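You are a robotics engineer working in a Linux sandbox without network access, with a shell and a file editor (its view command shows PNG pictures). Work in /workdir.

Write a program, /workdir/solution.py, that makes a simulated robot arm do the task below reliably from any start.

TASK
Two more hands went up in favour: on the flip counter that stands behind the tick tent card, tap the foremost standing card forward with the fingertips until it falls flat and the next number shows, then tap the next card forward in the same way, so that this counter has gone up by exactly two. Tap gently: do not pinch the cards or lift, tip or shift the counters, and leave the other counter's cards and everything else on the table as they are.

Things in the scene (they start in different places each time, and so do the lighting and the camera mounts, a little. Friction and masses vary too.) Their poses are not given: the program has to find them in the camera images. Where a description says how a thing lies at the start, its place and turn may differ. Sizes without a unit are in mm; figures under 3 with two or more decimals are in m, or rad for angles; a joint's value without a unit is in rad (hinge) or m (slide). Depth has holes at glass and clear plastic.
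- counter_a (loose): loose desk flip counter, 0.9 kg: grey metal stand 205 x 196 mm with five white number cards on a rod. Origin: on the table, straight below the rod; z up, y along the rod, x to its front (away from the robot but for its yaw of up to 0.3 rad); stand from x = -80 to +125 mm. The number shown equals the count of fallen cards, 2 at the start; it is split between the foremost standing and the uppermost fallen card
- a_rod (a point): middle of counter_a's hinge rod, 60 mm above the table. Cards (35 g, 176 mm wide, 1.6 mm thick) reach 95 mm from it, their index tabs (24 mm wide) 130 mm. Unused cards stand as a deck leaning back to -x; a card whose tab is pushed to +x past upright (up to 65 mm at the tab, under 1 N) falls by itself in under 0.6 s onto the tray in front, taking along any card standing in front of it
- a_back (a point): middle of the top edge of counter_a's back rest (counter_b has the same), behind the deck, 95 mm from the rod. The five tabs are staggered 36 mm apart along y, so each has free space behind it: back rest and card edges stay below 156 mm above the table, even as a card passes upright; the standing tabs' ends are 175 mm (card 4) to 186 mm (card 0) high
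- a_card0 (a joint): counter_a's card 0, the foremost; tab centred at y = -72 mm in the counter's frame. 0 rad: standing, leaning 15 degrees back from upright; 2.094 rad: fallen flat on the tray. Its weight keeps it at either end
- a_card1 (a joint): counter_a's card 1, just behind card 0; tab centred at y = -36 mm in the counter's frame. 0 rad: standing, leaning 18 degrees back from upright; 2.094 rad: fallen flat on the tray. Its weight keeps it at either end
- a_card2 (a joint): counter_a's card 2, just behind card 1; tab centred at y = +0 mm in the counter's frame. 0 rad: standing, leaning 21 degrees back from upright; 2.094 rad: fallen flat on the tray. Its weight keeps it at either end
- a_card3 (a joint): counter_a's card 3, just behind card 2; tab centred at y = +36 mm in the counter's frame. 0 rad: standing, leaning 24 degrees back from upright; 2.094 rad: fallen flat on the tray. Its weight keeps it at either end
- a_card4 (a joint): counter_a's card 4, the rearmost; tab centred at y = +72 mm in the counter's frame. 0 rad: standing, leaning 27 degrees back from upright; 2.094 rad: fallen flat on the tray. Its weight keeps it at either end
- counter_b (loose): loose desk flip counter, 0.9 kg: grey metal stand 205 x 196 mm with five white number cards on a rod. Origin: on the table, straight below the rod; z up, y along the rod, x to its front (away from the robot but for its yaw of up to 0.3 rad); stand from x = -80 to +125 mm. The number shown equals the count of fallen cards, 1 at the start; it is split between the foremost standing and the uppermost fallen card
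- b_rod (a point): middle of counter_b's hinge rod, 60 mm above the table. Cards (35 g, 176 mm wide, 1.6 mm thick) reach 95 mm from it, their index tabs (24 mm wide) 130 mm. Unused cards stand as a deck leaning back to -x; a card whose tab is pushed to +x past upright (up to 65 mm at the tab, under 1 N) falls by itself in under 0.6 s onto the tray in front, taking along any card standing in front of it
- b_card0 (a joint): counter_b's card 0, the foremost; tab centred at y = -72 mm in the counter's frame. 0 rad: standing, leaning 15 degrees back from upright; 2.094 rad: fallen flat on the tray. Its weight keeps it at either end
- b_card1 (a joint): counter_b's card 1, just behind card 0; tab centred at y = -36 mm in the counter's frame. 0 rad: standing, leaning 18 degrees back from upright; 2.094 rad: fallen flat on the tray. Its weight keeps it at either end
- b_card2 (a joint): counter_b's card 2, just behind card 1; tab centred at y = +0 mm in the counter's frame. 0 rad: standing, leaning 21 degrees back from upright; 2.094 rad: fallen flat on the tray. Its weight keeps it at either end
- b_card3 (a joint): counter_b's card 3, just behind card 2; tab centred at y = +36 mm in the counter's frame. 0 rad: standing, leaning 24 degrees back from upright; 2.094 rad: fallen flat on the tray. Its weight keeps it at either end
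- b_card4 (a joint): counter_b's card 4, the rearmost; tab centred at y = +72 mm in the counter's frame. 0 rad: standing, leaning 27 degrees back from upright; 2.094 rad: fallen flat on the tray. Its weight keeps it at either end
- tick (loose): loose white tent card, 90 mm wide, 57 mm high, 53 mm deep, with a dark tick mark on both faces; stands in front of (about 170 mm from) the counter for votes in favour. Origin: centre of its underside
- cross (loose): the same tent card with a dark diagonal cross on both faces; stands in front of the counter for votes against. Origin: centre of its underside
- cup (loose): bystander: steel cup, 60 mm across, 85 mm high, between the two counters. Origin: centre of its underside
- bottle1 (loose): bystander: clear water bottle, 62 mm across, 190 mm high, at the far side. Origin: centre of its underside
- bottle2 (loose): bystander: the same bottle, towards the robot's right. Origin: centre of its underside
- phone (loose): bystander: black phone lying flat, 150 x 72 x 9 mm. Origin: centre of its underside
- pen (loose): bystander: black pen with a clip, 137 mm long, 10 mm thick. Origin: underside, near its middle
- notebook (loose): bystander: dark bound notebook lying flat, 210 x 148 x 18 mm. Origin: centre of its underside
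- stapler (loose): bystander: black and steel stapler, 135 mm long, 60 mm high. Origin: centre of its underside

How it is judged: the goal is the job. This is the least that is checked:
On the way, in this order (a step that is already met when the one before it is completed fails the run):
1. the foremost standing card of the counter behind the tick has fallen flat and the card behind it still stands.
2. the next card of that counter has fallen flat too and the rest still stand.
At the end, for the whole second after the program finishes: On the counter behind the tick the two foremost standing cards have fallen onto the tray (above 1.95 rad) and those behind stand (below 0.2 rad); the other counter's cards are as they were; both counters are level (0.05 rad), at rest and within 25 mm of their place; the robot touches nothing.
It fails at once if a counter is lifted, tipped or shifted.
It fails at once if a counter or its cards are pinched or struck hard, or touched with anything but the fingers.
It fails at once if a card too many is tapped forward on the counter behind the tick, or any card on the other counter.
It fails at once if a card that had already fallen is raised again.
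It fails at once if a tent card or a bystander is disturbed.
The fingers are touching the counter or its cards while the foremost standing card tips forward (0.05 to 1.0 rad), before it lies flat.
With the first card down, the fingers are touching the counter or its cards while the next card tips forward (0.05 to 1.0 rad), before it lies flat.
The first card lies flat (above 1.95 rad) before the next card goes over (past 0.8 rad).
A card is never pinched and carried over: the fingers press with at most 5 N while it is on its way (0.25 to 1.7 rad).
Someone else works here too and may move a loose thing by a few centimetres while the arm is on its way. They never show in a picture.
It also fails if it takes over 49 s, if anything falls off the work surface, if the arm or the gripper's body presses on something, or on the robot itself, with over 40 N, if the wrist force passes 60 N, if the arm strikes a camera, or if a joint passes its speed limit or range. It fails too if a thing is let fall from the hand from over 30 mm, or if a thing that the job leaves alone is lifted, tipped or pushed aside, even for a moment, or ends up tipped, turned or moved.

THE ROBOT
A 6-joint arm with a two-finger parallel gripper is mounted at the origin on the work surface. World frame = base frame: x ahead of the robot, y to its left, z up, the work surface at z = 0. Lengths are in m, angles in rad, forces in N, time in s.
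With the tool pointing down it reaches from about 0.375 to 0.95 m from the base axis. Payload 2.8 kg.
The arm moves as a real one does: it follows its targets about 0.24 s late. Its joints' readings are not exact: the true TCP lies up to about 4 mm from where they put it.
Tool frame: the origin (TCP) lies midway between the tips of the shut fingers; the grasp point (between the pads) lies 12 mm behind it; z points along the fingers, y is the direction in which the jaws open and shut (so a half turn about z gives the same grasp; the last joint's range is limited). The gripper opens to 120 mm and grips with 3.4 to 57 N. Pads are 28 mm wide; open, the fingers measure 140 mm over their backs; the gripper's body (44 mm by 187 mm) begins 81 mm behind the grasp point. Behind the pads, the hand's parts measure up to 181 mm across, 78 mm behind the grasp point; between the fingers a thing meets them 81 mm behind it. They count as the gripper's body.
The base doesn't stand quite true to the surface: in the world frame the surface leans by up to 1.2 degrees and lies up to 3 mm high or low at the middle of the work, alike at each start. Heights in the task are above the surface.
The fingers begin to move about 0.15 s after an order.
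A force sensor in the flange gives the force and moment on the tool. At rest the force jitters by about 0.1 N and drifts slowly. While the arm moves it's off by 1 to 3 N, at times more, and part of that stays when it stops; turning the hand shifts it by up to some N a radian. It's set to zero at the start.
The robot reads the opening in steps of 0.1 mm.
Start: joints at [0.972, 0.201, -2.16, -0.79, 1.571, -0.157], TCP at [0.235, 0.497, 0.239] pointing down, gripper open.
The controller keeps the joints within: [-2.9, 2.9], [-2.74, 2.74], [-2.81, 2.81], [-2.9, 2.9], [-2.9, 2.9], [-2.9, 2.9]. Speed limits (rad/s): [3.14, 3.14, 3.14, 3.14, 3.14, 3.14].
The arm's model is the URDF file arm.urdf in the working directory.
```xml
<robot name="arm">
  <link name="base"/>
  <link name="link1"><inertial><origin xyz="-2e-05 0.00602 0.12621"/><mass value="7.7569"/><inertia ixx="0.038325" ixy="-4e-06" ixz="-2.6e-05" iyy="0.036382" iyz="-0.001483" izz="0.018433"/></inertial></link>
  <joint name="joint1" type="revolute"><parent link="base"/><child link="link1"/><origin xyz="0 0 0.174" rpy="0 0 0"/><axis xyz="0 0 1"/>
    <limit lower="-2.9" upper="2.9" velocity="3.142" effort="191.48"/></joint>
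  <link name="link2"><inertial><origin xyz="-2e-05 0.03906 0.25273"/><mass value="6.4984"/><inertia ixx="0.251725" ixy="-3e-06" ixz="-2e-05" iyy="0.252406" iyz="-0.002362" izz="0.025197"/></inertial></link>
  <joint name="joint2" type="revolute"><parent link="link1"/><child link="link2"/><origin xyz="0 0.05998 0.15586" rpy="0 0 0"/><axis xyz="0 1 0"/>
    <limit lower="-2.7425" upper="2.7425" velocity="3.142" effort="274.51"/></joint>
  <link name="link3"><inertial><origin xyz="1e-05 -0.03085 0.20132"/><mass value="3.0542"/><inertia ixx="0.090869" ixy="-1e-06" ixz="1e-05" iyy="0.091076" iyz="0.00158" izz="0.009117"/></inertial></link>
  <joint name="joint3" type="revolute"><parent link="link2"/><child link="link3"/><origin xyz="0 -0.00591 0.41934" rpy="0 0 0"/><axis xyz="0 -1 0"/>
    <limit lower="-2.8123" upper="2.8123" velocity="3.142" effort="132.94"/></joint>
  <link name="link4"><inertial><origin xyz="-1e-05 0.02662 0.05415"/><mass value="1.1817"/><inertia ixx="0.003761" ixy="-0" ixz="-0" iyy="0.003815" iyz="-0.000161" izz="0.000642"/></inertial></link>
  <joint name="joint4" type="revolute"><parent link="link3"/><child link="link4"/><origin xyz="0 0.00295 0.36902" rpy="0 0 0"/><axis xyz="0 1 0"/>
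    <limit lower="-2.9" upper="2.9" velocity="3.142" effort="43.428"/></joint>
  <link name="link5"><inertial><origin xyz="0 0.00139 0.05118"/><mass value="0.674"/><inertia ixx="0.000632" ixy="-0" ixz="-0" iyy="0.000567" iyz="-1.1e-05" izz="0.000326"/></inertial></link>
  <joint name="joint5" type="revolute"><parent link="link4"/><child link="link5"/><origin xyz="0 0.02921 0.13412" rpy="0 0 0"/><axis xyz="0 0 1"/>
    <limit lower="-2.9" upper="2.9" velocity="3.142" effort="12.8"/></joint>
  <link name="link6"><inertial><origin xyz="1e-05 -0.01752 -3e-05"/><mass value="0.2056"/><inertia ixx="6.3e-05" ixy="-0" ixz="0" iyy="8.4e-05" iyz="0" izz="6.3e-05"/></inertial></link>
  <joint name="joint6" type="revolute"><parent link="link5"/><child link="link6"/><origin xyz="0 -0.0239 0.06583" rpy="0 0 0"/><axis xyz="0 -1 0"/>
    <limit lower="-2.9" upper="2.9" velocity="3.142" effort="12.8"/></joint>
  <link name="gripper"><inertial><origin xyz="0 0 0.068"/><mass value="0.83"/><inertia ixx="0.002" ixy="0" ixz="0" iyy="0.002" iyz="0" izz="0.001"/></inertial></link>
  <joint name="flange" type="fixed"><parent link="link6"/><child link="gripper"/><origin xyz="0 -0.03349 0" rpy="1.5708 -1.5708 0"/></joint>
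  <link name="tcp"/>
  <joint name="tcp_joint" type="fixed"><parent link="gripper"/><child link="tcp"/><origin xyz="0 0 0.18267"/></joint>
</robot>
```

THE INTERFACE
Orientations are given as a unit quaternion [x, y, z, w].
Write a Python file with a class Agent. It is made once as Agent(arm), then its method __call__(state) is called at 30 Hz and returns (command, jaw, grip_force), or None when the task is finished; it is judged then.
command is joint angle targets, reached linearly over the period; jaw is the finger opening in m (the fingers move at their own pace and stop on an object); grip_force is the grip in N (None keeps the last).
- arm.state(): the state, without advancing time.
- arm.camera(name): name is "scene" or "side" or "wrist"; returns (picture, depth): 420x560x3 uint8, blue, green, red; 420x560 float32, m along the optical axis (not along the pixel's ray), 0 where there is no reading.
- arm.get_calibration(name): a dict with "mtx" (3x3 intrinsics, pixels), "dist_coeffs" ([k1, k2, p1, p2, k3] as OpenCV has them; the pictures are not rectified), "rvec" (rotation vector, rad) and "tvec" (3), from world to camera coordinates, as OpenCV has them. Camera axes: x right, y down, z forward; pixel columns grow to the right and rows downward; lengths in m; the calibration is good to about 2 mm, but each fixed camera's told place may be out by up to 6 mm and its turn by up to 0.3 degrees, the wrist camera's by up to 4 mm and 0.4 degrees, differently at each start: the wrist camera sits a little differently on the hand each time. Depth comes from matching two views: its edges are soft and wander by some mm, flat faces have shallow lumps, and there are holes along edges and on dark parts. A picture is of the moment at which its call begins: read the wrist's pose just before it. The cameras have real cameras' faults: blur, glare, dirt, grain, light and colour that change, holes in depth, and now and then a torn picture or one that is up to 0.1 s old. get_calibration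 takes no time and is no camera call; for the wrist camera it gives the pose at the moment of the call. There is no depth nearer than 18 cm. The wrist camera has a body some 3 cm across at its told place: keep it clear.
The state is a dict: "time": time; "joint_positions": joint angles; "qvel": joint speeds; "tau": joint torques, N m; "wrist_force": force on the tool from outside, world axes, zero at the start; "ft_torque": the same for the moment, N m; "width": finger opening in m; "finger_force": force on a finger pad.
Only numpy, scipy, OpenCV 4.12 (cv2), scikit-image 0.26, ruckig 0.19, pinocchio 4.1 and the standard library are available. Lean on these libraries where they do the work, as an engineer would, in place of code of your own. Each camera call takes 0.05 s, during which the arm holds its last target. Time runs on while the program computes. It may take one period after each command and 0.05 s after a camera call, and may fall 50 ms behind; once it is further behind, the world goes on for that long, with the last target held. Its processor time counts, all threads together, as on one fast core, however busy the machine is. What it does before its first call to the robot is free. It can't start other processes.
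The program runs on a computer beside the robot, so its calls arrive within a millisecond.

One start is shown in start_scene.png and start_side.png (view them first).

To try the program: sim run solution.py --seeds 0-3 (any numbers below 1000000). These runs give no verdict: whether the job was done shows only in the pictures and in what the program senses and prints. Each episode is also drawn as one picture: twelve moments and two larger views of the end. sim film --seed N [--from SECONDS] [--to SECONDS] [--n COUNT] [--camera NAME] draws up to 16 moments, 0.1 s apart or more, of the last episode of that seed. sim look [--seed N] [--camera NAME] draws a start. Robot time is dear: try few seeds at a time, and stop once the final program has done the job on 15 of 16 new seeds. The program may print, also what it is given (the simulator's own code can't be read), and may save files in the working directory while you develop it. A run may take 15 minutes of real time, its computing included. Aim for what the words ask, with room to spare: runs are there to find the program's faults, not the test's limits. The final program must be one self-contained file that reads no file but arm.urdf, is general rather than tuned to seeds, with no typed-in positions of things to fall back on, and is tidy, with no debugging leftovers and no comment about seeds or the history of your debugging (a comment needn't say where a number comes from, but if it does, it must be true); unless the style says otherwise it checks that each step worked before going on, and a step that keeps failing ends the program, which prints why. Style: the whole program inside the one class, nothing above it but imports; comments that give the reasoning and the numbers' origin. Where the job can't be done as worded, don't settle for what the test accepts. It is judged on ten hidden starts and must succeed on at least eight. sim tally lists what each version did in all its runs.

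View /workdir/start_scene.png

View /workdir/start_side.png

```bash
cd /workdir; ls -la; cat arm.urdf | head -50; sim --help; nproc; python -c "import matplotlib; print('mpl')"
```

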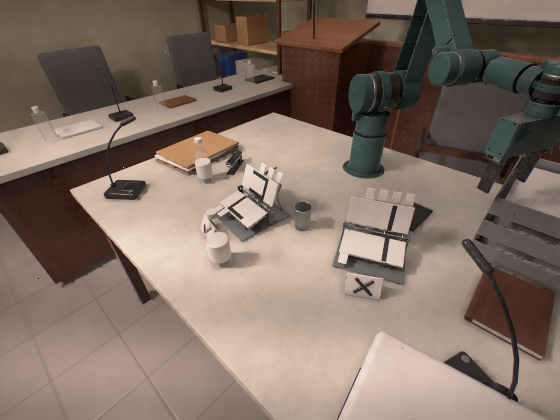

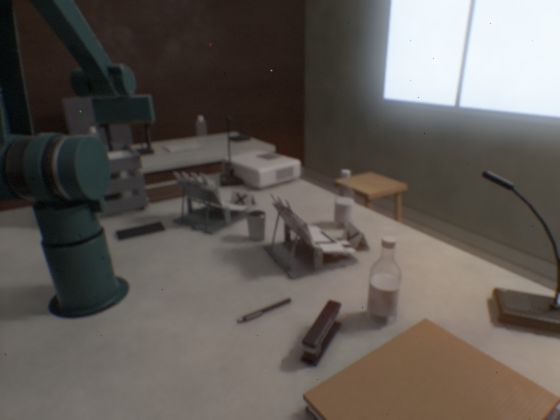

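```text
total 500
drwxr-xr-x  3 agent agent   4096 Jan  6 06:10 .
drwxr-xr-x 23 root  root    4096 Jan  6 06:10 ..
-rw-r--r--  1 agent agent   3051 Jan  1  1970 arm.urdf
drwxr-xr-x  2 agent agent   4096 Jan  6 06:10 pics
-rw-r--r--  1 agent agent 256211 Jan  1  1970 start_scene.png
-rw-r--r--  1 agent agent 237480 Jan  1  1970 start_side.png
<robot name="arm">
  <link name="base"/>
  <link name="link1"><inertial><origin xyz="-2e-05 0.00602 0.12621"/><mass value="7.7569"/><inertia ixx="0.038325" ixy="-4e-06" ixz="-2.6e-05" iyy="0.036382" iyz="-0.001483" izz="0.018433"/></inertial></link>
  <joint name="joint1" type="revolute"><parent link="base"/><child link="link1"/><origin xyz="0 0 0.174" rpy="0 0 0"/><axis xyz="0 0 1"/>
    <limit lower="-2.9" upper="2.9" velocity="3.142" effort="191.48"/></joint>
  <link name="link2"><inertial><origin xyz="-2e-05 0.03906 0.25273"/><mass value="6.4984"/><inertia ixx="0.251725" ixy="-3e-06" ixz="-2e-05" iyy="0.252406" iyz="-0.002362" izz="0.025197"/></inertial></link>
  <joint name="joint2" type="revolute"><parent link="link1"/><child link="link2"/><origin xyz="0 0.05998 0.15586" rpy="0 0 0"/><axis xyz="0 1 0"/>
    <limit lower="-2.7425" upper="2.7425" velocity="3.142" effort="274.51"/></joint>
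  <link name="link3"><inertial><origin xyz="1e-05 -0.03085 0.20132"/><mass value="3.0542"/><inertia ixx="0.090869" ixy="-1e-06" ixz="1e-05" iyy="0.091076" iyz="0.00158" izz="0.009117"/></inertial></link>
  <joint name="joint3" type="revolute"><parent link="link2"/><child link="link3"/><origin xyz="0 -0.00591 0.41934" rpy="0 0 0"/><axis xyz="0 -1 0"/>
    <limit lower="-2.8123" upper="2.8123" velocity="3.142" effort="132.94"/></joint>
  <link name="link4"><inertial><origin xyz="-1e-05 0.02662 0.05415"/><mass value="1.1817"/><inertia ixx="0.003761" ixy="-0" ixz="-0" iyy="0.003815" iyz="-0.000161" izz="0.000642"/></inertial></link>
  <joint name="joint4" type="revolute"><parent link="link3"/><child link="link4"/><origin xyz="0 0.00295 0.36902" rpy="0 0 0"/><axis xyz="0 1 0"/>
    <limit lower="-2.9" upper="2.9" velocity="3.142" effort="43.428"/></joint>
  <link name="link5"><inertial><origin xyz="0 0.00139 0.05118"/><mass value="0.674"/><inertia ixx="0.000632" ixy="-0" ixz="-0" iyy="0.000567" iyz="-1.1e-05" izz="0.000326"/></inertial></link>
  <joint name="joint5" type="revolute"><parent link="link4"/><child link="link5"/><origin xyz="0 0.02921 0.13412" rpy="0 0 0"/><axis xyz="0 0 1"/>
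    <limit lower="-2.9" upper="2.9" velocity="3.142" effort="12.8"/></joint>
  <link name="link6"><inertial><origin xyz="1e-05 -0.01752 -3e-05"/><mass value="0.2056"/><inertia ixx="6.3e-05" ixy="-0" ixz="0" iyy="8.4e-05" iyz="0" izz="6.3e-05"/></inertial></link>
  <joint name="joint6" type="revolute"><parent link="link5"/><child link="link6"/><origin xyz="0 -0.0239 0.06583" rpy="0 0 0"/><axis xyz="0 -1 0"/>
    <limit lower="-2.9" upper="2.9" velocity="3.142" effort="12.8"/></joint>
  <link name="gripper"><inertial><origin xyz="0 0 0.068"/><mass value="0.83"/><inertia ixx="0.002" ixy="0" ixz="0" iyy="0.002" iyz="0" izz="0.001"/></inertial></link>
  <joint name="flange" type="fixed"><parent link="link6"/><child link="gripper"/><origin xyz="0 -0.03349 0" rpy="1.5708 -1.5708 0"/></joint>
  <link name="tcp"/>
  <joint name="tcp_joint" type="fixed"><parent link="gripper"/><child link="tcp"/><origin xyz="0 0 0.18267"/></joint>
</robot>usage: sim [-h] {run,look,film,tally} ...

positional arguments:
  {run,look,film,tally}

options:
  -h, --help            show this help message and exit
4
Traceback (most recent call last):
  File "<string>", line 1, in <module>
    import matplotlib; print('mpl')
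    ^^^^^^^^^^^^^^^^^
ModuleNotFoundError: No module named 'matplotlib'
```

```bash
cd /workdir; sim run --help; sim look --help; sim film --help; for s in 1 2 3; do sim look --seed $s; done; sim look --seed 1 --camera wrist; ls pics
```

```text
usage: sim run [-h] [--seeds SEEDS] [--film] program

positional arguments:
  program

options:
  -h, --help     show this help message and exit
  --seeds SEEDS
  --film
usage: sim look [-h] [--seed SEED] [--camera CAMERA]

options:
  -h, --help       show this help message and exit
  --seed SEED
  --camera CAMERA
usage: sim film [-h] [--seed SEED] [--from START] [--to STOP] [--n N]
                [--camera CAMERA]

options:
  -h, --help       show this help message and exit
  --seed SEED
  --from START
  --to STOP
  --n N
  --camera CAMERA
picture: /workdir/pics/look_1.png
picture: /workdir/pics/look_2.png
picture: /workdir/pics/look_3.png
picture: /workdir/pics/look_4.png
look_1.png
look_2.png
look_3.png
look_4.png
```

View /workdir/pics/look_1.png

View /workdir/pics/look_2.png

View /workdir/pics/look_3.png

View /workdir/pics/look_4.png

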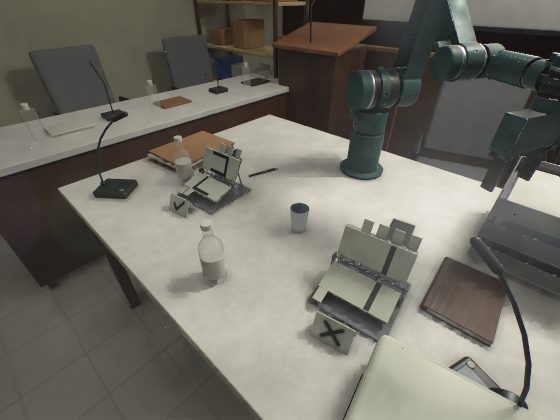

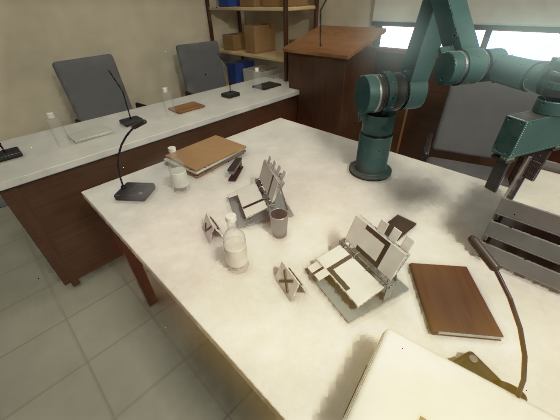

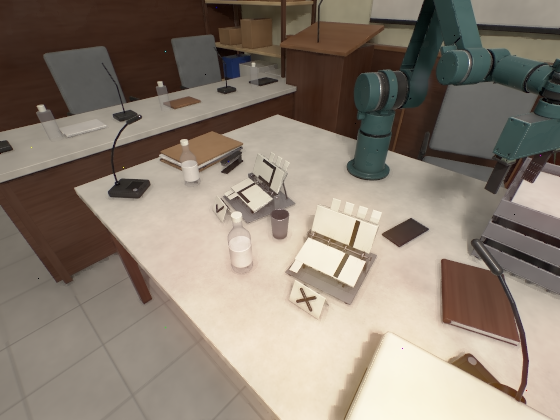

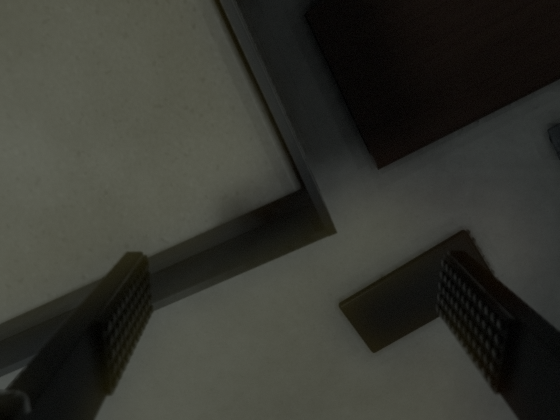

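```bash
cd /workdir; mkdir -p dev data; cat > dev/cap0.py <<'E'
import numpy as np, pickle, time
class Agent:
    def __init__(s, arm):
        s.arm=arm
    def __call__(s, st):
        d={'st':st}
        for c in ['scene','side','wrist']:
            d[c]=[(s.arm.get_calibration(c),)+tuple(s.arm.camera(c)) for i in range(2)]
            print(c,d[c][0][0])
        print(st)
        pickle.dump(d,open('data/c0_%d.pkl'%(time.time()*1000),'wb'))
        return None
E
sim run dev/cap0.py --seeds 0-3; ls data
```

```text
seed 0: ran (1.6 s)
  peaks (forces smoothed over 0.04 s; joint_speed as a share of its limit): {'wrist_N': 0.24, 'joint_speed': 0.0}
  printed:
    scene {'mtx': array([[290.61666667,   0.        , 279.5       ],
           [  0.        , 290.61666667, 209.5       ],
           [  0.        ,   0.        ,   1.        ]]), 'dist_coeffs': array([0.0016, 0.    , 0.    , 0.    , 0.    ]), 'rvec': array([ 0.98551343,  2.35446153, -1.14707967]), 'tvec': array([ 0.37531662, -0.17506183,  1.29032921])}
    side {'mtx': array([[378.28875,   0.     , 278.3625 ],
           [  0.     , 377.825  , 211.3725 ],
           [  0.     ,   0.     ,   1.     ]]), 'dist_coeffs': array([-5.351e-02,  6.217e-02,  3.000e-05,  8.800e-04, -2.040e-02]), 'rvec': array([ 1.87791284, -0.53737222,  0.39184126]), 'tvec': array([-0.48191692,  0.19965464,  0.89026758])}
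    wrist {'mtx': array([[426.60333333,   0.        , 269.035     ],
           [  0.        , 426.60333333, 202.7275    ],
           [  0.        ,   0.        ,   1.        ]]), 'dist_coeffs': array([0., 0., 0., 0., 0.]), 'rvec': array([-2.77371277,  0.62097101,  0.09797572]), 'tvec': array([0.01404554, 0.48223263, 0.56761265])}
    {'time': 0.0, 'joint_positions': array([ 0.97152382,  0.20095055, -2.16695572, -0.78567668,  1.57075256,
           -0.15741403]), 'qvel': array([ 0.00043966,  0.00020591, -0.00226092, -0.00070991, -0.00224588,
           -0.00013137]), 'tau': array([ 1.84085505e-01, -4.14375006e+01,  1.52315834e+01, -3.80717277e+00,
            1.38202576e-02,  2.37571855e-03]), 'wrist_force': array([0., 0., 0.]), 'ft_torque': array([-2.96223688e-05, -4.16796192e-04,  2.52124351e-04]), 'finger_force': 0.0, 'width': 0.12006}
seed 1: ran (1.6 s)
  peaks (forces smoothed over 0.04 s; joint_speed as a share of its limit): {'wrist_N': 0.24, 'joint_speed': 0.0}
  printed:
    scene {'mtx': array([[290.61666667,   0.        , 279.5       ],
           [  0.        , 290.61666667, 209.5       ],
           [  0.        ,   0.        ,   1.        ]]), 'dist_coeffs': array([0.0016, 0.    , 0.    , 0.    , 0.    ]), 'rvec': array([ 1.01768924,  2.31696564, -1.1512406 ]), 'tvec': array([ 0.3556417 , -0.18679172,  1.26927904])}
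    side {'mtx': array([[378.28875,   0.     , 278.3625 ],
           [  0.     , 377.825  , 211.3725 ],
           [  0.     ,   0.     ,   1.     ]]), 'dist_coeffs': array([-5.351e-02,  6.217e-02,  3.000e-05,  8.800e-04, -2.040e-02]), 'rvec': array([ 1.87919388, -0.57395062,  0.36435987]), 'tvec': array([-0.46531399,  0.22187637,  0.88786705])}
    wrist {'mtx': array([[426.60333333,   0.        , 269.035     ],
           [  0.        , 426.60333333, 202.7275    ],
           [  0.        ,   0.        ,   1.        ]]), 'dist_coeffs': array([0., 0., 0., 0., 0.]), 'rvec': array([-2.77371277,  0.62097101,  0.09797572]), 'tvec': array([0.01404496, 0.48223215, 0.56761429])}
    {'time': 0.0, 'joint_positions': array([ 0.97153059,  0.20095675, -2.16696516, -0.78568341,  1.57075447,
           -0.15739613]), 'qvel': array([-7.69306893e-04,  1.05814472e-03, -2.00307053e-03, -5.50556187e-05,
            1.11829336e-03,  1.39406337e-03]), 'tau': array([ 1.85495164e-01, -4.14460248e+01,  1.52348007e+01, -3.80620740e+00,
            2.10035666e-02,  5.82899782e-03]), 'wrist_force': array([0., 0., 0.]), 'ft_torque': array([0.0048309 , 0.00322042, 0.00182034]), 'finger_force': 0.0, 'width': 0.12006}
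seed 2: ran (1.6 s)
  peaks (forces smoothed over 0.04 s; joint_speed as a share of its limit): {'wrist_N': 0.24, 'joint_speed': 0.0}
  printed:
    scene {'mtx': array([[290.61666667,   0.        , 279.5       ],
           [  0.        , 290.61666667, 209.5       ],
           [  0.        ,   0.        ,   1.        ]]), 'dist_coeffs': array([0.0016, 0.    , 0.    , 0.    , 0.    ]), 'rvec': array([ 1.00850474,  2.34373423, -1.18559163]), 'tvec': array([ 0.39621852, -0.18423454,  1.29439411])}
    side {'mtx': array([[378.28875,   0.     , 278.3625 ],
           [  0.     , 377.825  , 211.3725 ],
           [  0.     ,   0.     ,   1.     ]]), 'dist_coeffs': array([-5.351e-02,  6.217e-02,  3.000e-05,  8.800e-04, -2.040e-02]), 'rvec': array([ 1.90363042, -0.56299778,  0.40047521]), 'tvec': array([-0.48447801,  0.21329938,  0.88894236])}
    wrist {'mtx': array([[426.60333333,   0.        , 269.035     ],
           [  0.        , 426.60333333, 202.7275    ],
           [  0.        ,   0.        ,   1.        ]]), 'dist_coeffs': array([0., 0., 0., 0., 0.]), 'rvec': array([-2.77371277,  0.62097101,  0.09797572]), 'tvec': array([0.01404791, 0.4822307 , 0.56761416])}
    {'time': 0.0, 'joint_positions': array([ 0.9715397 ,  0.20095699, -2.16696081, -0.78567731,  1.5707471 ,
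           -0.1573907 ]), 'qvel': array([-9.87321269e-04, -3.33816967e-05,  6.01579367e-04,  6.48482221e-04,
            2.71180340e-04, -1.41687732e-03]), 'tau': array([ 1.84108857e-01, -4.14517548e+01,  1.52313294e+01, -3.80730236e+00,
            1.44101036e-02, -4.90702780e-03]), 'wrist_force': array([0., 0., 0.]), 'ft_torque': array([-7.41598707e-05,  7.01824934e-04,  5.29241587e-04]), 'finger_force': 0.0, 'width': 0.12006}
seed 3: ran (1.6 s)
  peaks (forces smoothed over 0.04 s; joint_speed as a share of its limit): {'wrist_N': 0.24, 'joint_speed': 0.0}
  printed:
    scene {'mtx': array([[290.61666667,   0.        , 279.5       ],
           [  0.        , 290.61666667, 209.5       ],
           [  0.        ,   0.        ,   1.        ]]), 'dist_coeffs': array([0.0016, 0.    , 0.    , 0.    , 0.    ]), 'rvec': array([ 1.00777524,  2.34154339, -1.16427703]), 'tvec': array([ 0.39060476, -0.18449485,  1.28985739])}
    side {'mtx': array([[378.28875,   0.     , 278.3625 ],
           [  0.     , 377.825  , 211.3725 ],
           [  0.     ,   0.     ,   1.     ]]), 'dist_coeffs': array([-5.351e-02,  6.217e-02,  3.000e-05,  8.800e-04, -2.040e-02]), 'rvec': array([ 1.87290414, -0.55022188,  0.40684567]), 'tvec': array([-0.46613599,  0.20708586,  0.87386636])}
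    wrist {'mtx': array([[426.60333333,   0.        , 269.035     ],
           [  0.        , 426.60333333, 202.7275    ],
           [  0.        ,   0.        ,   1.        ]]), 'dist_coeffs': array([0., 0., 0., 0., 0.]), 'rvec': array([-2.77371277,  0.62097101,  0.09797572]), 'tvec': array([0.01404647, 0.48223165, 0.56761372])}
    {'time': 0.0, 'joint_positions': array([ 0.97153313,  0.20095577, -2.16696757, -0.78567808,  1.57076358,
           -0.1573997 ]), 'qvel': array([-0.00127523,  0.00162346, -0.00031884,  0.00099649, -0.00113351,
           -0.00100632]), 'tau': array([ 1.78668146e-01, -4.14613819e+01,  1.52298649e+01, -3.80000943e+00,
            1.74776246e-02, -1.15670051e-03]), 'wrist_force': array([0., 0., 0.]), 'ft_torque': array([-0.0038031 ,  0.00059567,  0.0028992 ]), 'finger_force': 0.0, 'width': 0.12006}
4 run
c0_1799215937728.pkl
c0_1799215937753.pkl
c0_1799215939391.pkl
c0_1799215940862.pkl
```

```bash
cd /workdir; cat > dev/u.py <<'E'
import numpy as np, cv2, pickle, glob
def cloud(cal,dep):
    h,w=dep.shape
    uv=np.stack(np.meshgrid(np.arange(w),np.arange(h)),-1).reshape(-1,1,2).astype(np.float32)
    r=cv2.undistortPoints(uv,cal['mtx'],cal['dist_coeffs']).reshape(h,w,2)
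    P=np.dstack([r*dep[...,None],dep])
    R=cv2.Rodrigues(np.asarray(cal['rvec'],float))[0]
    return (P-np.ravel(cal['tvec']))@R
def top(P,img,ok,res=0.002,x=(0.1,1.1),y=(-0.7,0.7),zmax=0.25):
    p=P[ok];c=img[ok]
    m=(p[:,0]>x[0])&(p[:,0]<x[1])&(p[:,1]>y[0])&(p[:,1]<y[1])&(p[:,2]<zmax)&(p[:,2]>-0.05)
    p=p[m];c=c[m];o=np.argsort(p[:,2]);p=p[o];c=c[o]
    H=np.zeros((int((x[1]-x[0])/res)+2,int((y[1]-y[0])/res)+2,3),np.uint8);C=H.copy()
    i=((x[1]-p[:,0])/res).astype(int);j=((y[1]-p[:,1])/res).astype(int)
    H[i,j]=cv2.applyColorMap(np.clip((p[:,2]+0.02)/(zmax+.02)*255,0,255).astype(np.uint8)[:,None],cv2.COLORMAP_TURBO)[:,0];C[i,j]=c
    return H,C
def zimg(P,dep,zmax=0.22):
    z=cv2.applyColorMap(np.clip((P[...,2]+0.02)/(zmax+.02)*255,0,255).astype(np.uint8),cv2.COLORMAP_TURBO);z[dep==0]=0;return z
E
cat > dev/v0.py <<'E'
from u import *
rows=[]
for f in sorted(glob.glob('data/c0*')):
    d=pickle.load(open(f,'rb'));r=[]
    for c in ['scene','side']:
        cal,img,dep=d[c][0];P=cloud(cal,dep)
        R=cv2.Rodrigues(cal['rvec'])[0];print(c,-R.T@cal['tvec'])
        r+=[zimg(P,dep),cv2.resize(top(P,img,dep>0,res=0.003)[0],(588,420),interpolation=0)]
    rows.append(np.hstack(r))
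cv2.imwrite('pics/a.png',np.vstack(rows))
import pinocchio as pin
m=pin.buildModelFromUrdf('arm.urdf');D=m.createData();pin.framesForwardKinematics(m,D,d['st']['joint_positions']);T=D.oMf[m.getFrameId('tcp')].homogeneous;print(T)
cal=d['wrist'][0][0];C=np.eye(4);C[:3,:3]=cv2.Rodrigues(cal['rvec'])[0];C[:3,3]=cal['tvec'];print(np.linalg.inv(T)@np.linalg.inv(C))
E
python dev/v0.py
```

View /workdir/pics/a.png

```text
scene [1.08533204 0.5099206  0.64216653]
side [-0.03022656 -0.87332243  0.51010197]
scene [1.08611716 0.52536033 0.64088504]
side [-0.01418163 -0.87888885  0.54569896]
scene [1.0697716  0.49777074 0.61664775]
side [-0.01030288 -0.88283708  0.52397201]
scene [1.06670968 0.51921448 0.65498508]
side [-0.00976869 -0.89717726  0.50956826]
[[ 0.42758705  0.90395141 -0.00641588  0.23268472]
 [ 0.90390356 -0.42763159 -0.00946389  0.49350709]
 [-0.01129853 -0.0017527  -0.99993463  0.23445679]
 [ 0.          0.          0.          1.        ]]
[[ 1.11726398e-03 -9.57077828e-01 -2.89828887e-01  8.31022349e-02]
 [ 9.99999374e-01  1.05314142e-03  3.77205241e-04 -1.36530279e-02]
 [-5.57839668e-05 -2.89829127e-01  9.57078405e-01 -1.62879128e-01]
 [ 0.00000000e+00  0.00000000e+00  0.00000000e+00  1.00000000e+00]]
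```

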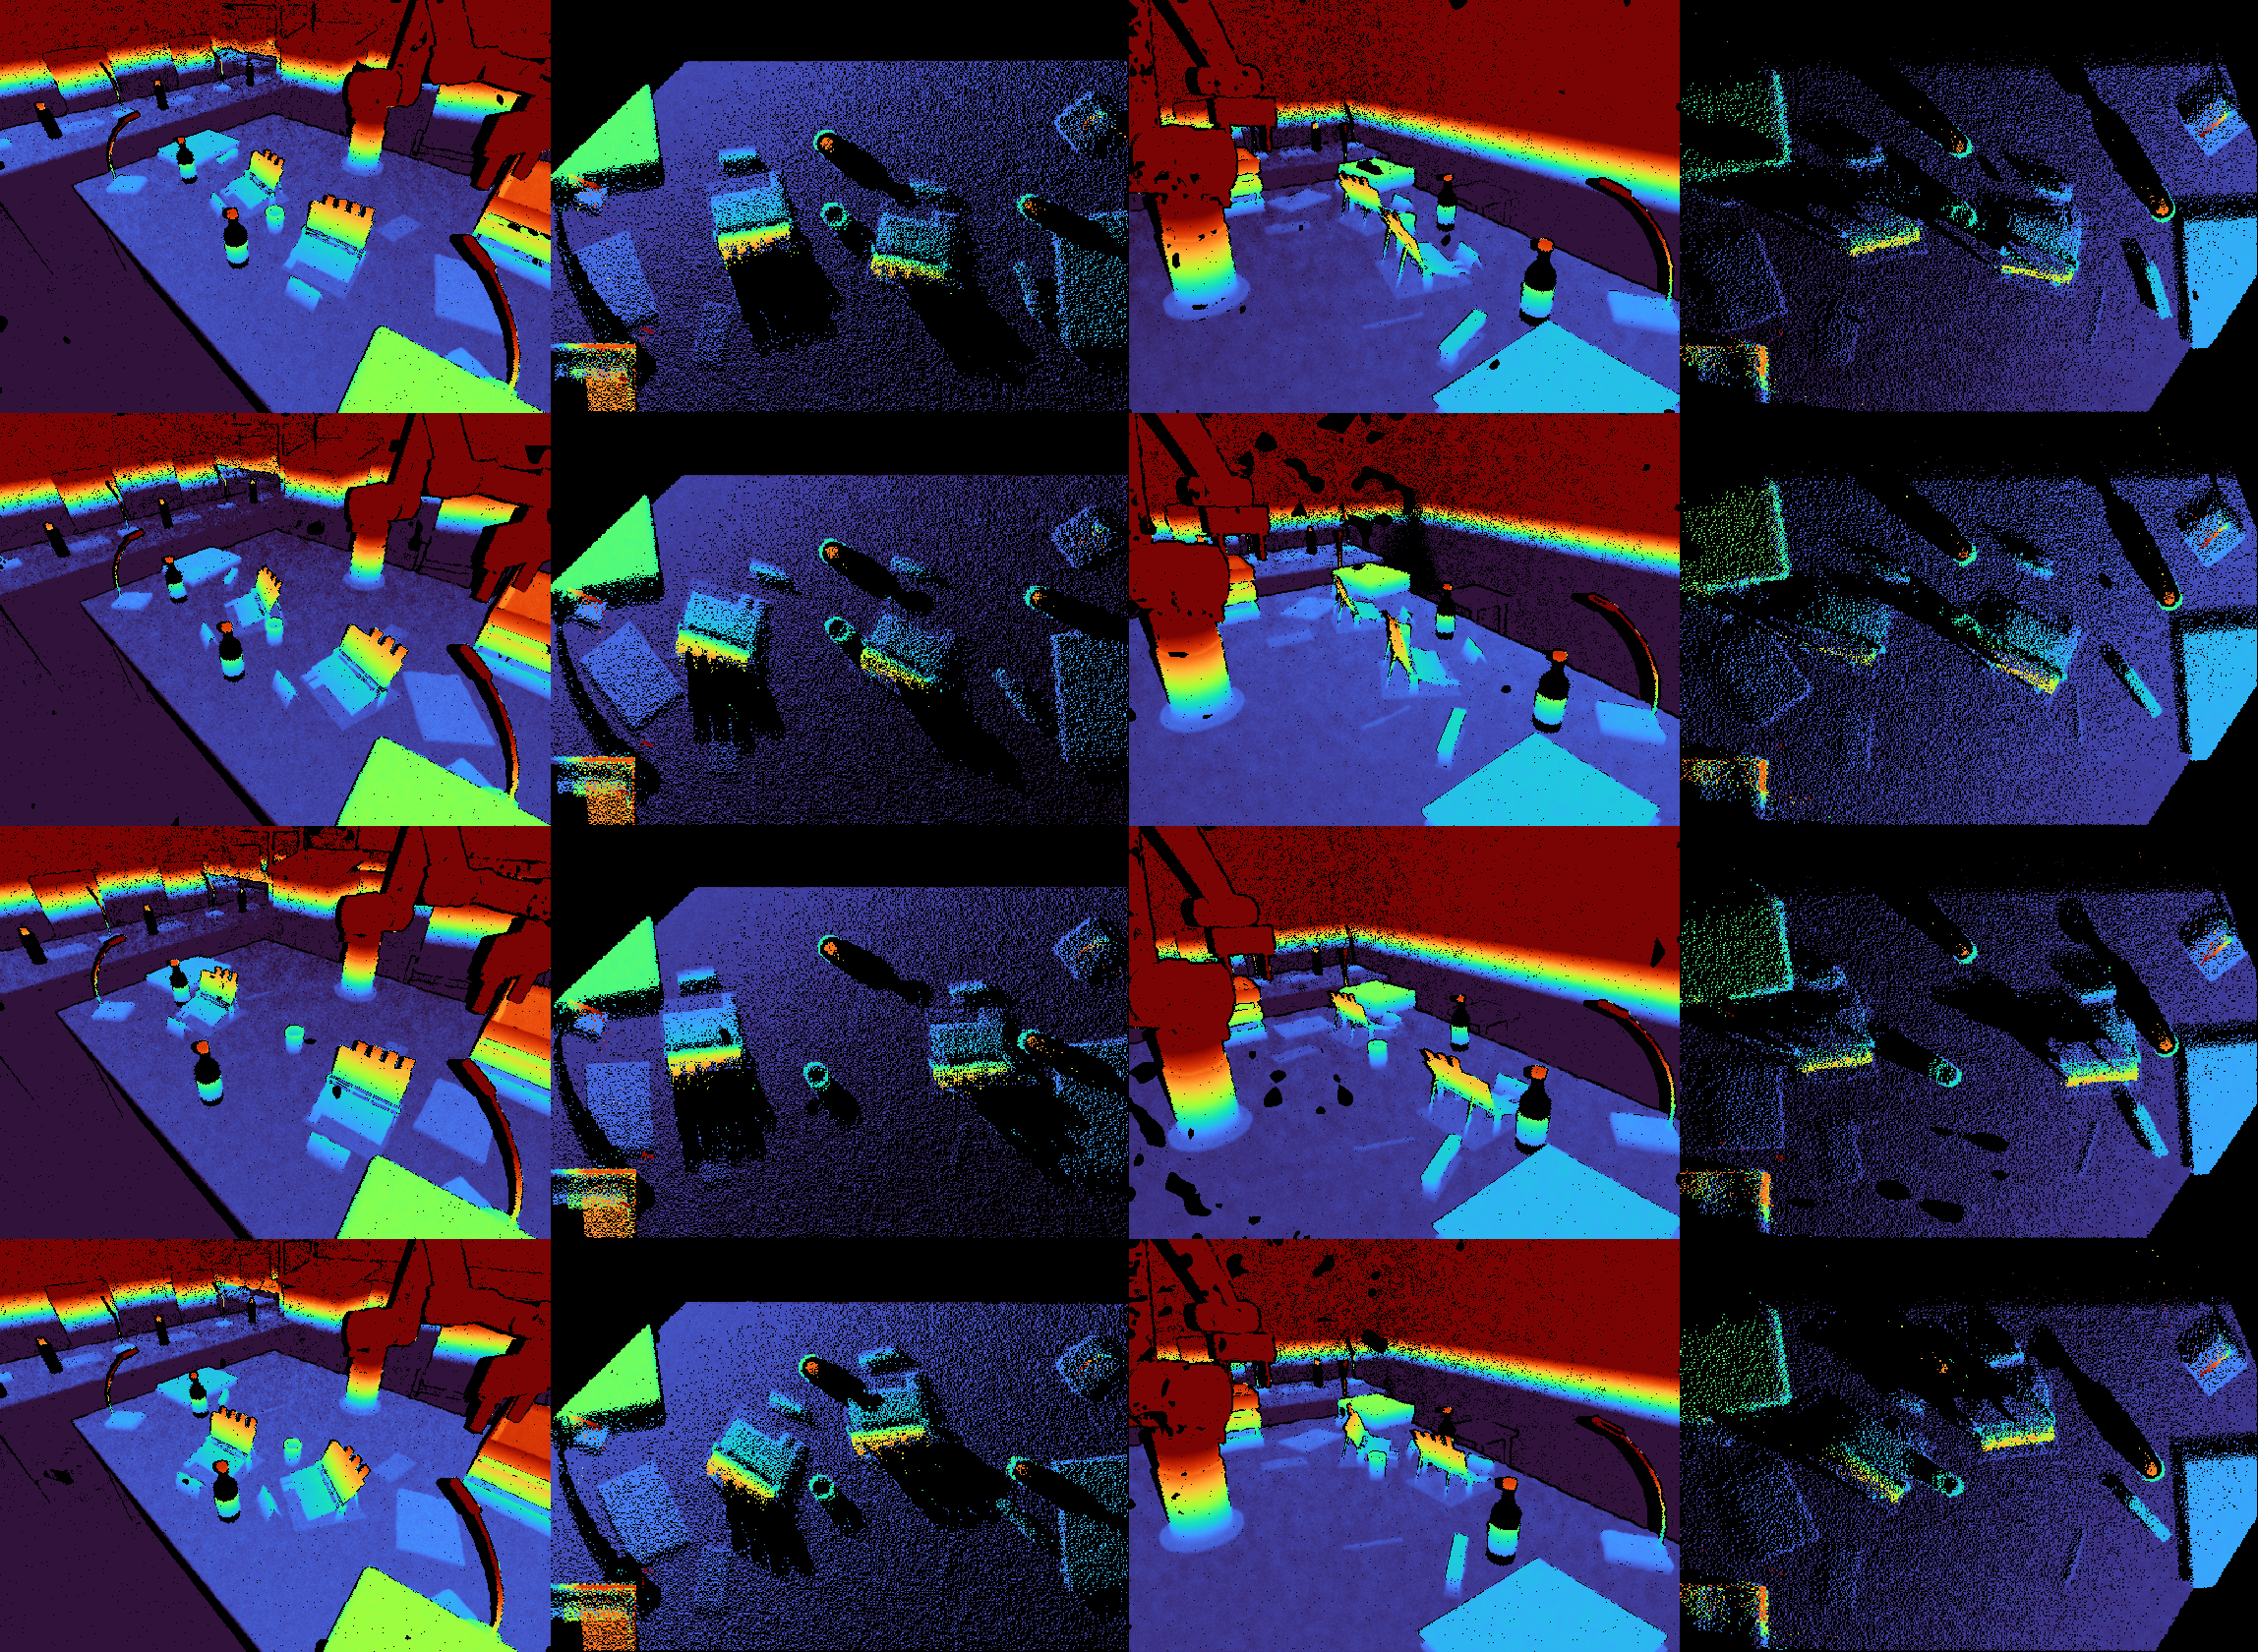

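```bash
cd /workdir; cat > dev/base.py <<'E'
import numpy as np, cv2, pinocchio as pin
from scipy import ndimage
from scipy.optimize import least_squares
from scipy.spatial.transform import Rotation
class Base:
    DT=1/30
    def __init__(self, arm):
        self.arm=arm
        self.model=pin.buildModelFromUrdf('arm.urdf'); self.data=self.model.createData(); self.tcp=self.model.getFrameId('tcp')
        self.steps=None
    def __call__(self,state):
        self.state=state
        if self.steps is None:
            self.q=np.array(state['joint_positions']); self.jaw=0.001; self.steps=self.job()
        try: next(self.steps)
        except StopIteration: return None
        return self.q,self.jaw,3.4
    def fk(self,q):
        pin.framesForwardKinematics(self.model,self.data,np.asarray(q,float)); return self.data.oMf[self.tcp].homogeneous.copy()
    def ik(self,T,q):
        q=q.copy()
        for _ in range(100):
            C=self.fk(q); e=np.r_[T[:3,3]-C[:3,3],pin.log3(T[:3,:3]@C[:3,:3].T)]
            if np.abs(e).max()<1e-5: return q
            J=pin.computeFrameJacobian(self.model,self.data,q,self.tcp,pin.LOCAL_WORLD_ALIGNED)
            d=J.T@np.linalg.solve(J@J.T+1e-4*np.eye(6),e); q+=d*min(1,0.3/np.abs(d).max())
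        raise RuntimeError('ik')
    def move(self,T,dur):
        A=self.fk(self.q); w=pin.log3(T[:3,:3]@A[:3,:3].T); n=int(dur/self.DT)
        for t in np.arange(1,n+1)/n:
            s=t**3*(10-15*t+6*t*t); G=np.eye(4); G[:3,:3]=pin.exp3(w*s)@A[:3,:3]; G[:3,3]=A[:3,3]+s*(T[:3,3]-A[:3,3])
            self.q=self.ik(G,self.q); yield
    def wait(self,t):
        for _ in range(int(t/self.DT)): yield
    @staticmethod
    def cloud(cal,dep):
        v,u=np.nonzero(dep>0)
        r=cv2.undistortPoints(np.c_[u,v].astype(np.float32)[:,None],cal['mtx'],cal['dist_coeffs'])[:,0]
        P=np.c_[r,np.ones(len(r))]*dep[v,u,None]
        return (P-np.ravel(cal['tvec']))@cv2.Rodrigues(np.asarray(cal['rvec'],float))[0]
    @staticmethod
    def plane(P):
        c=np.zeros(3); A=np.c_[P[:,:2],np.ones(len(P))]
        for band in (0.03,0.015,0.008,0.005,0.004):
            k=np.abs(P[:,2]-A@c)<band; c=np.linalg.lstsq(A[k],P[k,2],rcond=None)[0]
        return c
    def coarse(self,clouds):
        pts=[]
        for P in clouds:
            r=np.hypot(P[:,0],P[:,1]); P=P[(r>0.3)&(r<0.95)&(P[:,0]>0.15)]
            c=self.plane(P[::5]); print(c.round(4))
            P=P.copy(); P[:,2]-=P[:,:2]@c[:2]+c[2]
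            pts.append(P[(P[:,2]>0.08)&(P[:,2]<0.18)])
            if len(pts)==1: self.table=c
        P=np.vstack(pts); cell=0.005; cand=[]
        for yaw in np.arange(-0.7,0.71,0.05):
            c,s=np.cos(yaw),np.sin(yaw)
            u=c*P[:,0]+s*P[:,1]+(P[:,2]-0.06)*np.tan(np.radians(21)); v=-s*P[:,0]+c*P[:,1]
            i=((u+1.1)/cell).astype(int); j=((v+1.1)/cell).astype(int); k=((P[:,2]-0.08)/0.0125).astype(np.uint8)
            G=np.zeros((440,440),np.float32)
            for l in range(8):
                O=np.zeros((440,440),np.uint8); O[i[k==l],j[k==l]]=1
                G+=cv2.dilate(O,np.ones((3,1),np.uint8))
            S=cv2.blur(G,(35,3))/8
            for _ in range(4):
                a,b=np.unravel_index(S.argmax(),S.shape); u0,v0=(a+.5)*cell-1.1,(b+.5)*cell-1.1
                cand.append((S[a,b],c*u0-s*v0,s*u0+c*v0,yaw)); S[max(a-20,0):a+20,max(b-30,0):b+30]=0
        out=[]
        for c in sorted(cand,reverse=True):
            if all(np.hypot(c[1]-o[1],c[2]-o[2])>0.17 for o in out): out.append(c)
        return np.array(out[:4])
    def frame(self,x,y,yaw):
        z=np.r_[-self.table[:2],1];z/=np.linalg.norm(z); X=np.array([np.cos(yaw),np.sin(yaw),0]);X-=z*(X@z);X/=np.linalg.norm(X)
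        T=np.eye(4);T[:3,:3]=np.c_[X,np.cross(z,X),z];T[:3,3]=x,y,self.table@[x,y,1];return T
    @staticmethod
    def tool(F,p,tilt=0):
        T=np.eye(4);T[:3,:3]=Rotation.from_euler('y',tilt).as_matrix()@np.diag([1.,-1,-1]);T[:3,3]=p;return F@T
E
cat > dev/t1.py <<'E'
from u import *
from base import *
import time
b=Base(None)
for f in sorted(glob.glob('data/c0*')):
    d=pickle.load(open(f,'rb'));t=time.time()
    cl=[b.cloud(d[c][0][0],d[c][0][2]) for c in ['scene','side']]
    o=b.coarse(cl);print(o.round(3),time.time()-t)
    P=cl[0];k=(P[:,2]>0.21)&(P[:,0]>0.4)&(P[:,0]<1.05)&(abs(P[:,1])<0.75);Q=P[k]
    for s in (1,-1):
        q=Q[Q[:,1]*s>0]
        if len(q):print(' tall',q.min(0).round(2),q.max(0).round(2))
    q=d['st']['joint_positions']
    for c in o[:2]:
        F=b.frame(*c[1:])
        print(b.ik(b.tool(F,[0.17,0,0.27],0.25),q).round(2),b.ik(b.tool(F,[-0.08,0,0.164]),q).round(2))
E
python dev/t1.py
```

```text
[ 0.008  -0.0024 -0.0073]
[ 0.0076 -0.0057 -0.0109]
[[ 0.857  0.544  0.213  0.3  ]
 [ 0.804  0.473 -0.17  -0.2  ]
 [ 0.577  0.276  0.569 -0.05 ]
 [ 0.292  0.71   0.575  0.15 ]] 0.40761494636535645
 tall [0.56 0.49 0.21] [0.66 0.61 0.31]
 tall [ 0.68 -0.6   0.21] [ 0.8  -0.49  0.31]
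[ 0.25  0.67 -1.21 -0.06  1.55 -0.05] [ 0.22  0.31 -2.36 -1.12  1.57 -0.08]
[-0.42  0.47 -1.53 -0.2   1.52 -0.21] [-0.58  0.18 -2.58 -1.2   1.57 -0.38]
[ 0.0072  0.0046 -0.0116]
[ 0.0119  0.0017 -0.0057]
[[ 0.829  0.552  0.303 -0.3  ]
 [ 0.783  0.504 -0.146 -0.45 ]
 [ 0.631  0.277  0.573  0.   ]
 [ 0.298  0.704  0.579  0.15 ]] 0.2938547134399414
 tall [0.47 0.49 0.21] [0.66 0.61 0.31]
 tall [ 0.7  -0.61  0.21] [ 0.79 -0.49  0.3 ]
[ 0.19  0.65 -1.26 -0.13  1.69  0.47] [ 0.45  0.43 -2.16 -1.03  1.57  0.75]
[-0.45  0.53 -1.45 -0.17  1.58 -0.  ] [-0.45  0.24 -2.52 -1.2   1.58 -0.  ]
[ 0.0081  0.0022 -0.0117]
[ 0.0047 -0.0014 -0.0091]
[[ 0.861  0.562  0.336  0.2  ]
 [ 0.837  0.527 -0.316  0.1  ]
 [ 0.627  0.277  0.573  0.   ]
 [ 0.299  0.709  0.576  0.1  ]] 0.2578425407409668
 tall [0.57 0.49 0.21] [0.66 0.61 0.31]
 tall [ 0.7  -0.64  0.21] [ 0.79 -0.49  0.31]
[ 0.35  0.83 -0.93  0.05  1.61  0.15] [ 0.44  0.44 -2.15 -1.03  1.57  0.24]
[-0.48  0.66 -1.25 -0.14  1.44 -0.57] [-0.79  0.4  -2.23 -1.06  1.58 -0.89]
[ 0.0027  0.0029 -0.0003]
[ 0.0025  0.002  -0.0071]
[[ 0.877  0.647 -0.112  0.15 ]
 [ 0.84   0.546  0.225 -0.55 ]
 [ 0.637  0.272  0.578  0.   ]
 [ 0.29   0.705  0.574  0.15 ]] 0.2631669044494629
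 tall [0.54 0.49 0.21] [0.66 0.61 0.32]
 tall [ 0.69 -0.62  0.21] [ 0.79 -0.49  0.31]
[-0.19  0.84 -0.89  0.07  1.49 -0.33] [-0.37  0.42 -2.14 -0.99  1.57 -0.52]
[ 0.02  0.52 -1.46 -0.2   1.71  0.56] [ 0.35  0.36 -2.24 -1.03  1.57  0.9 ]
```

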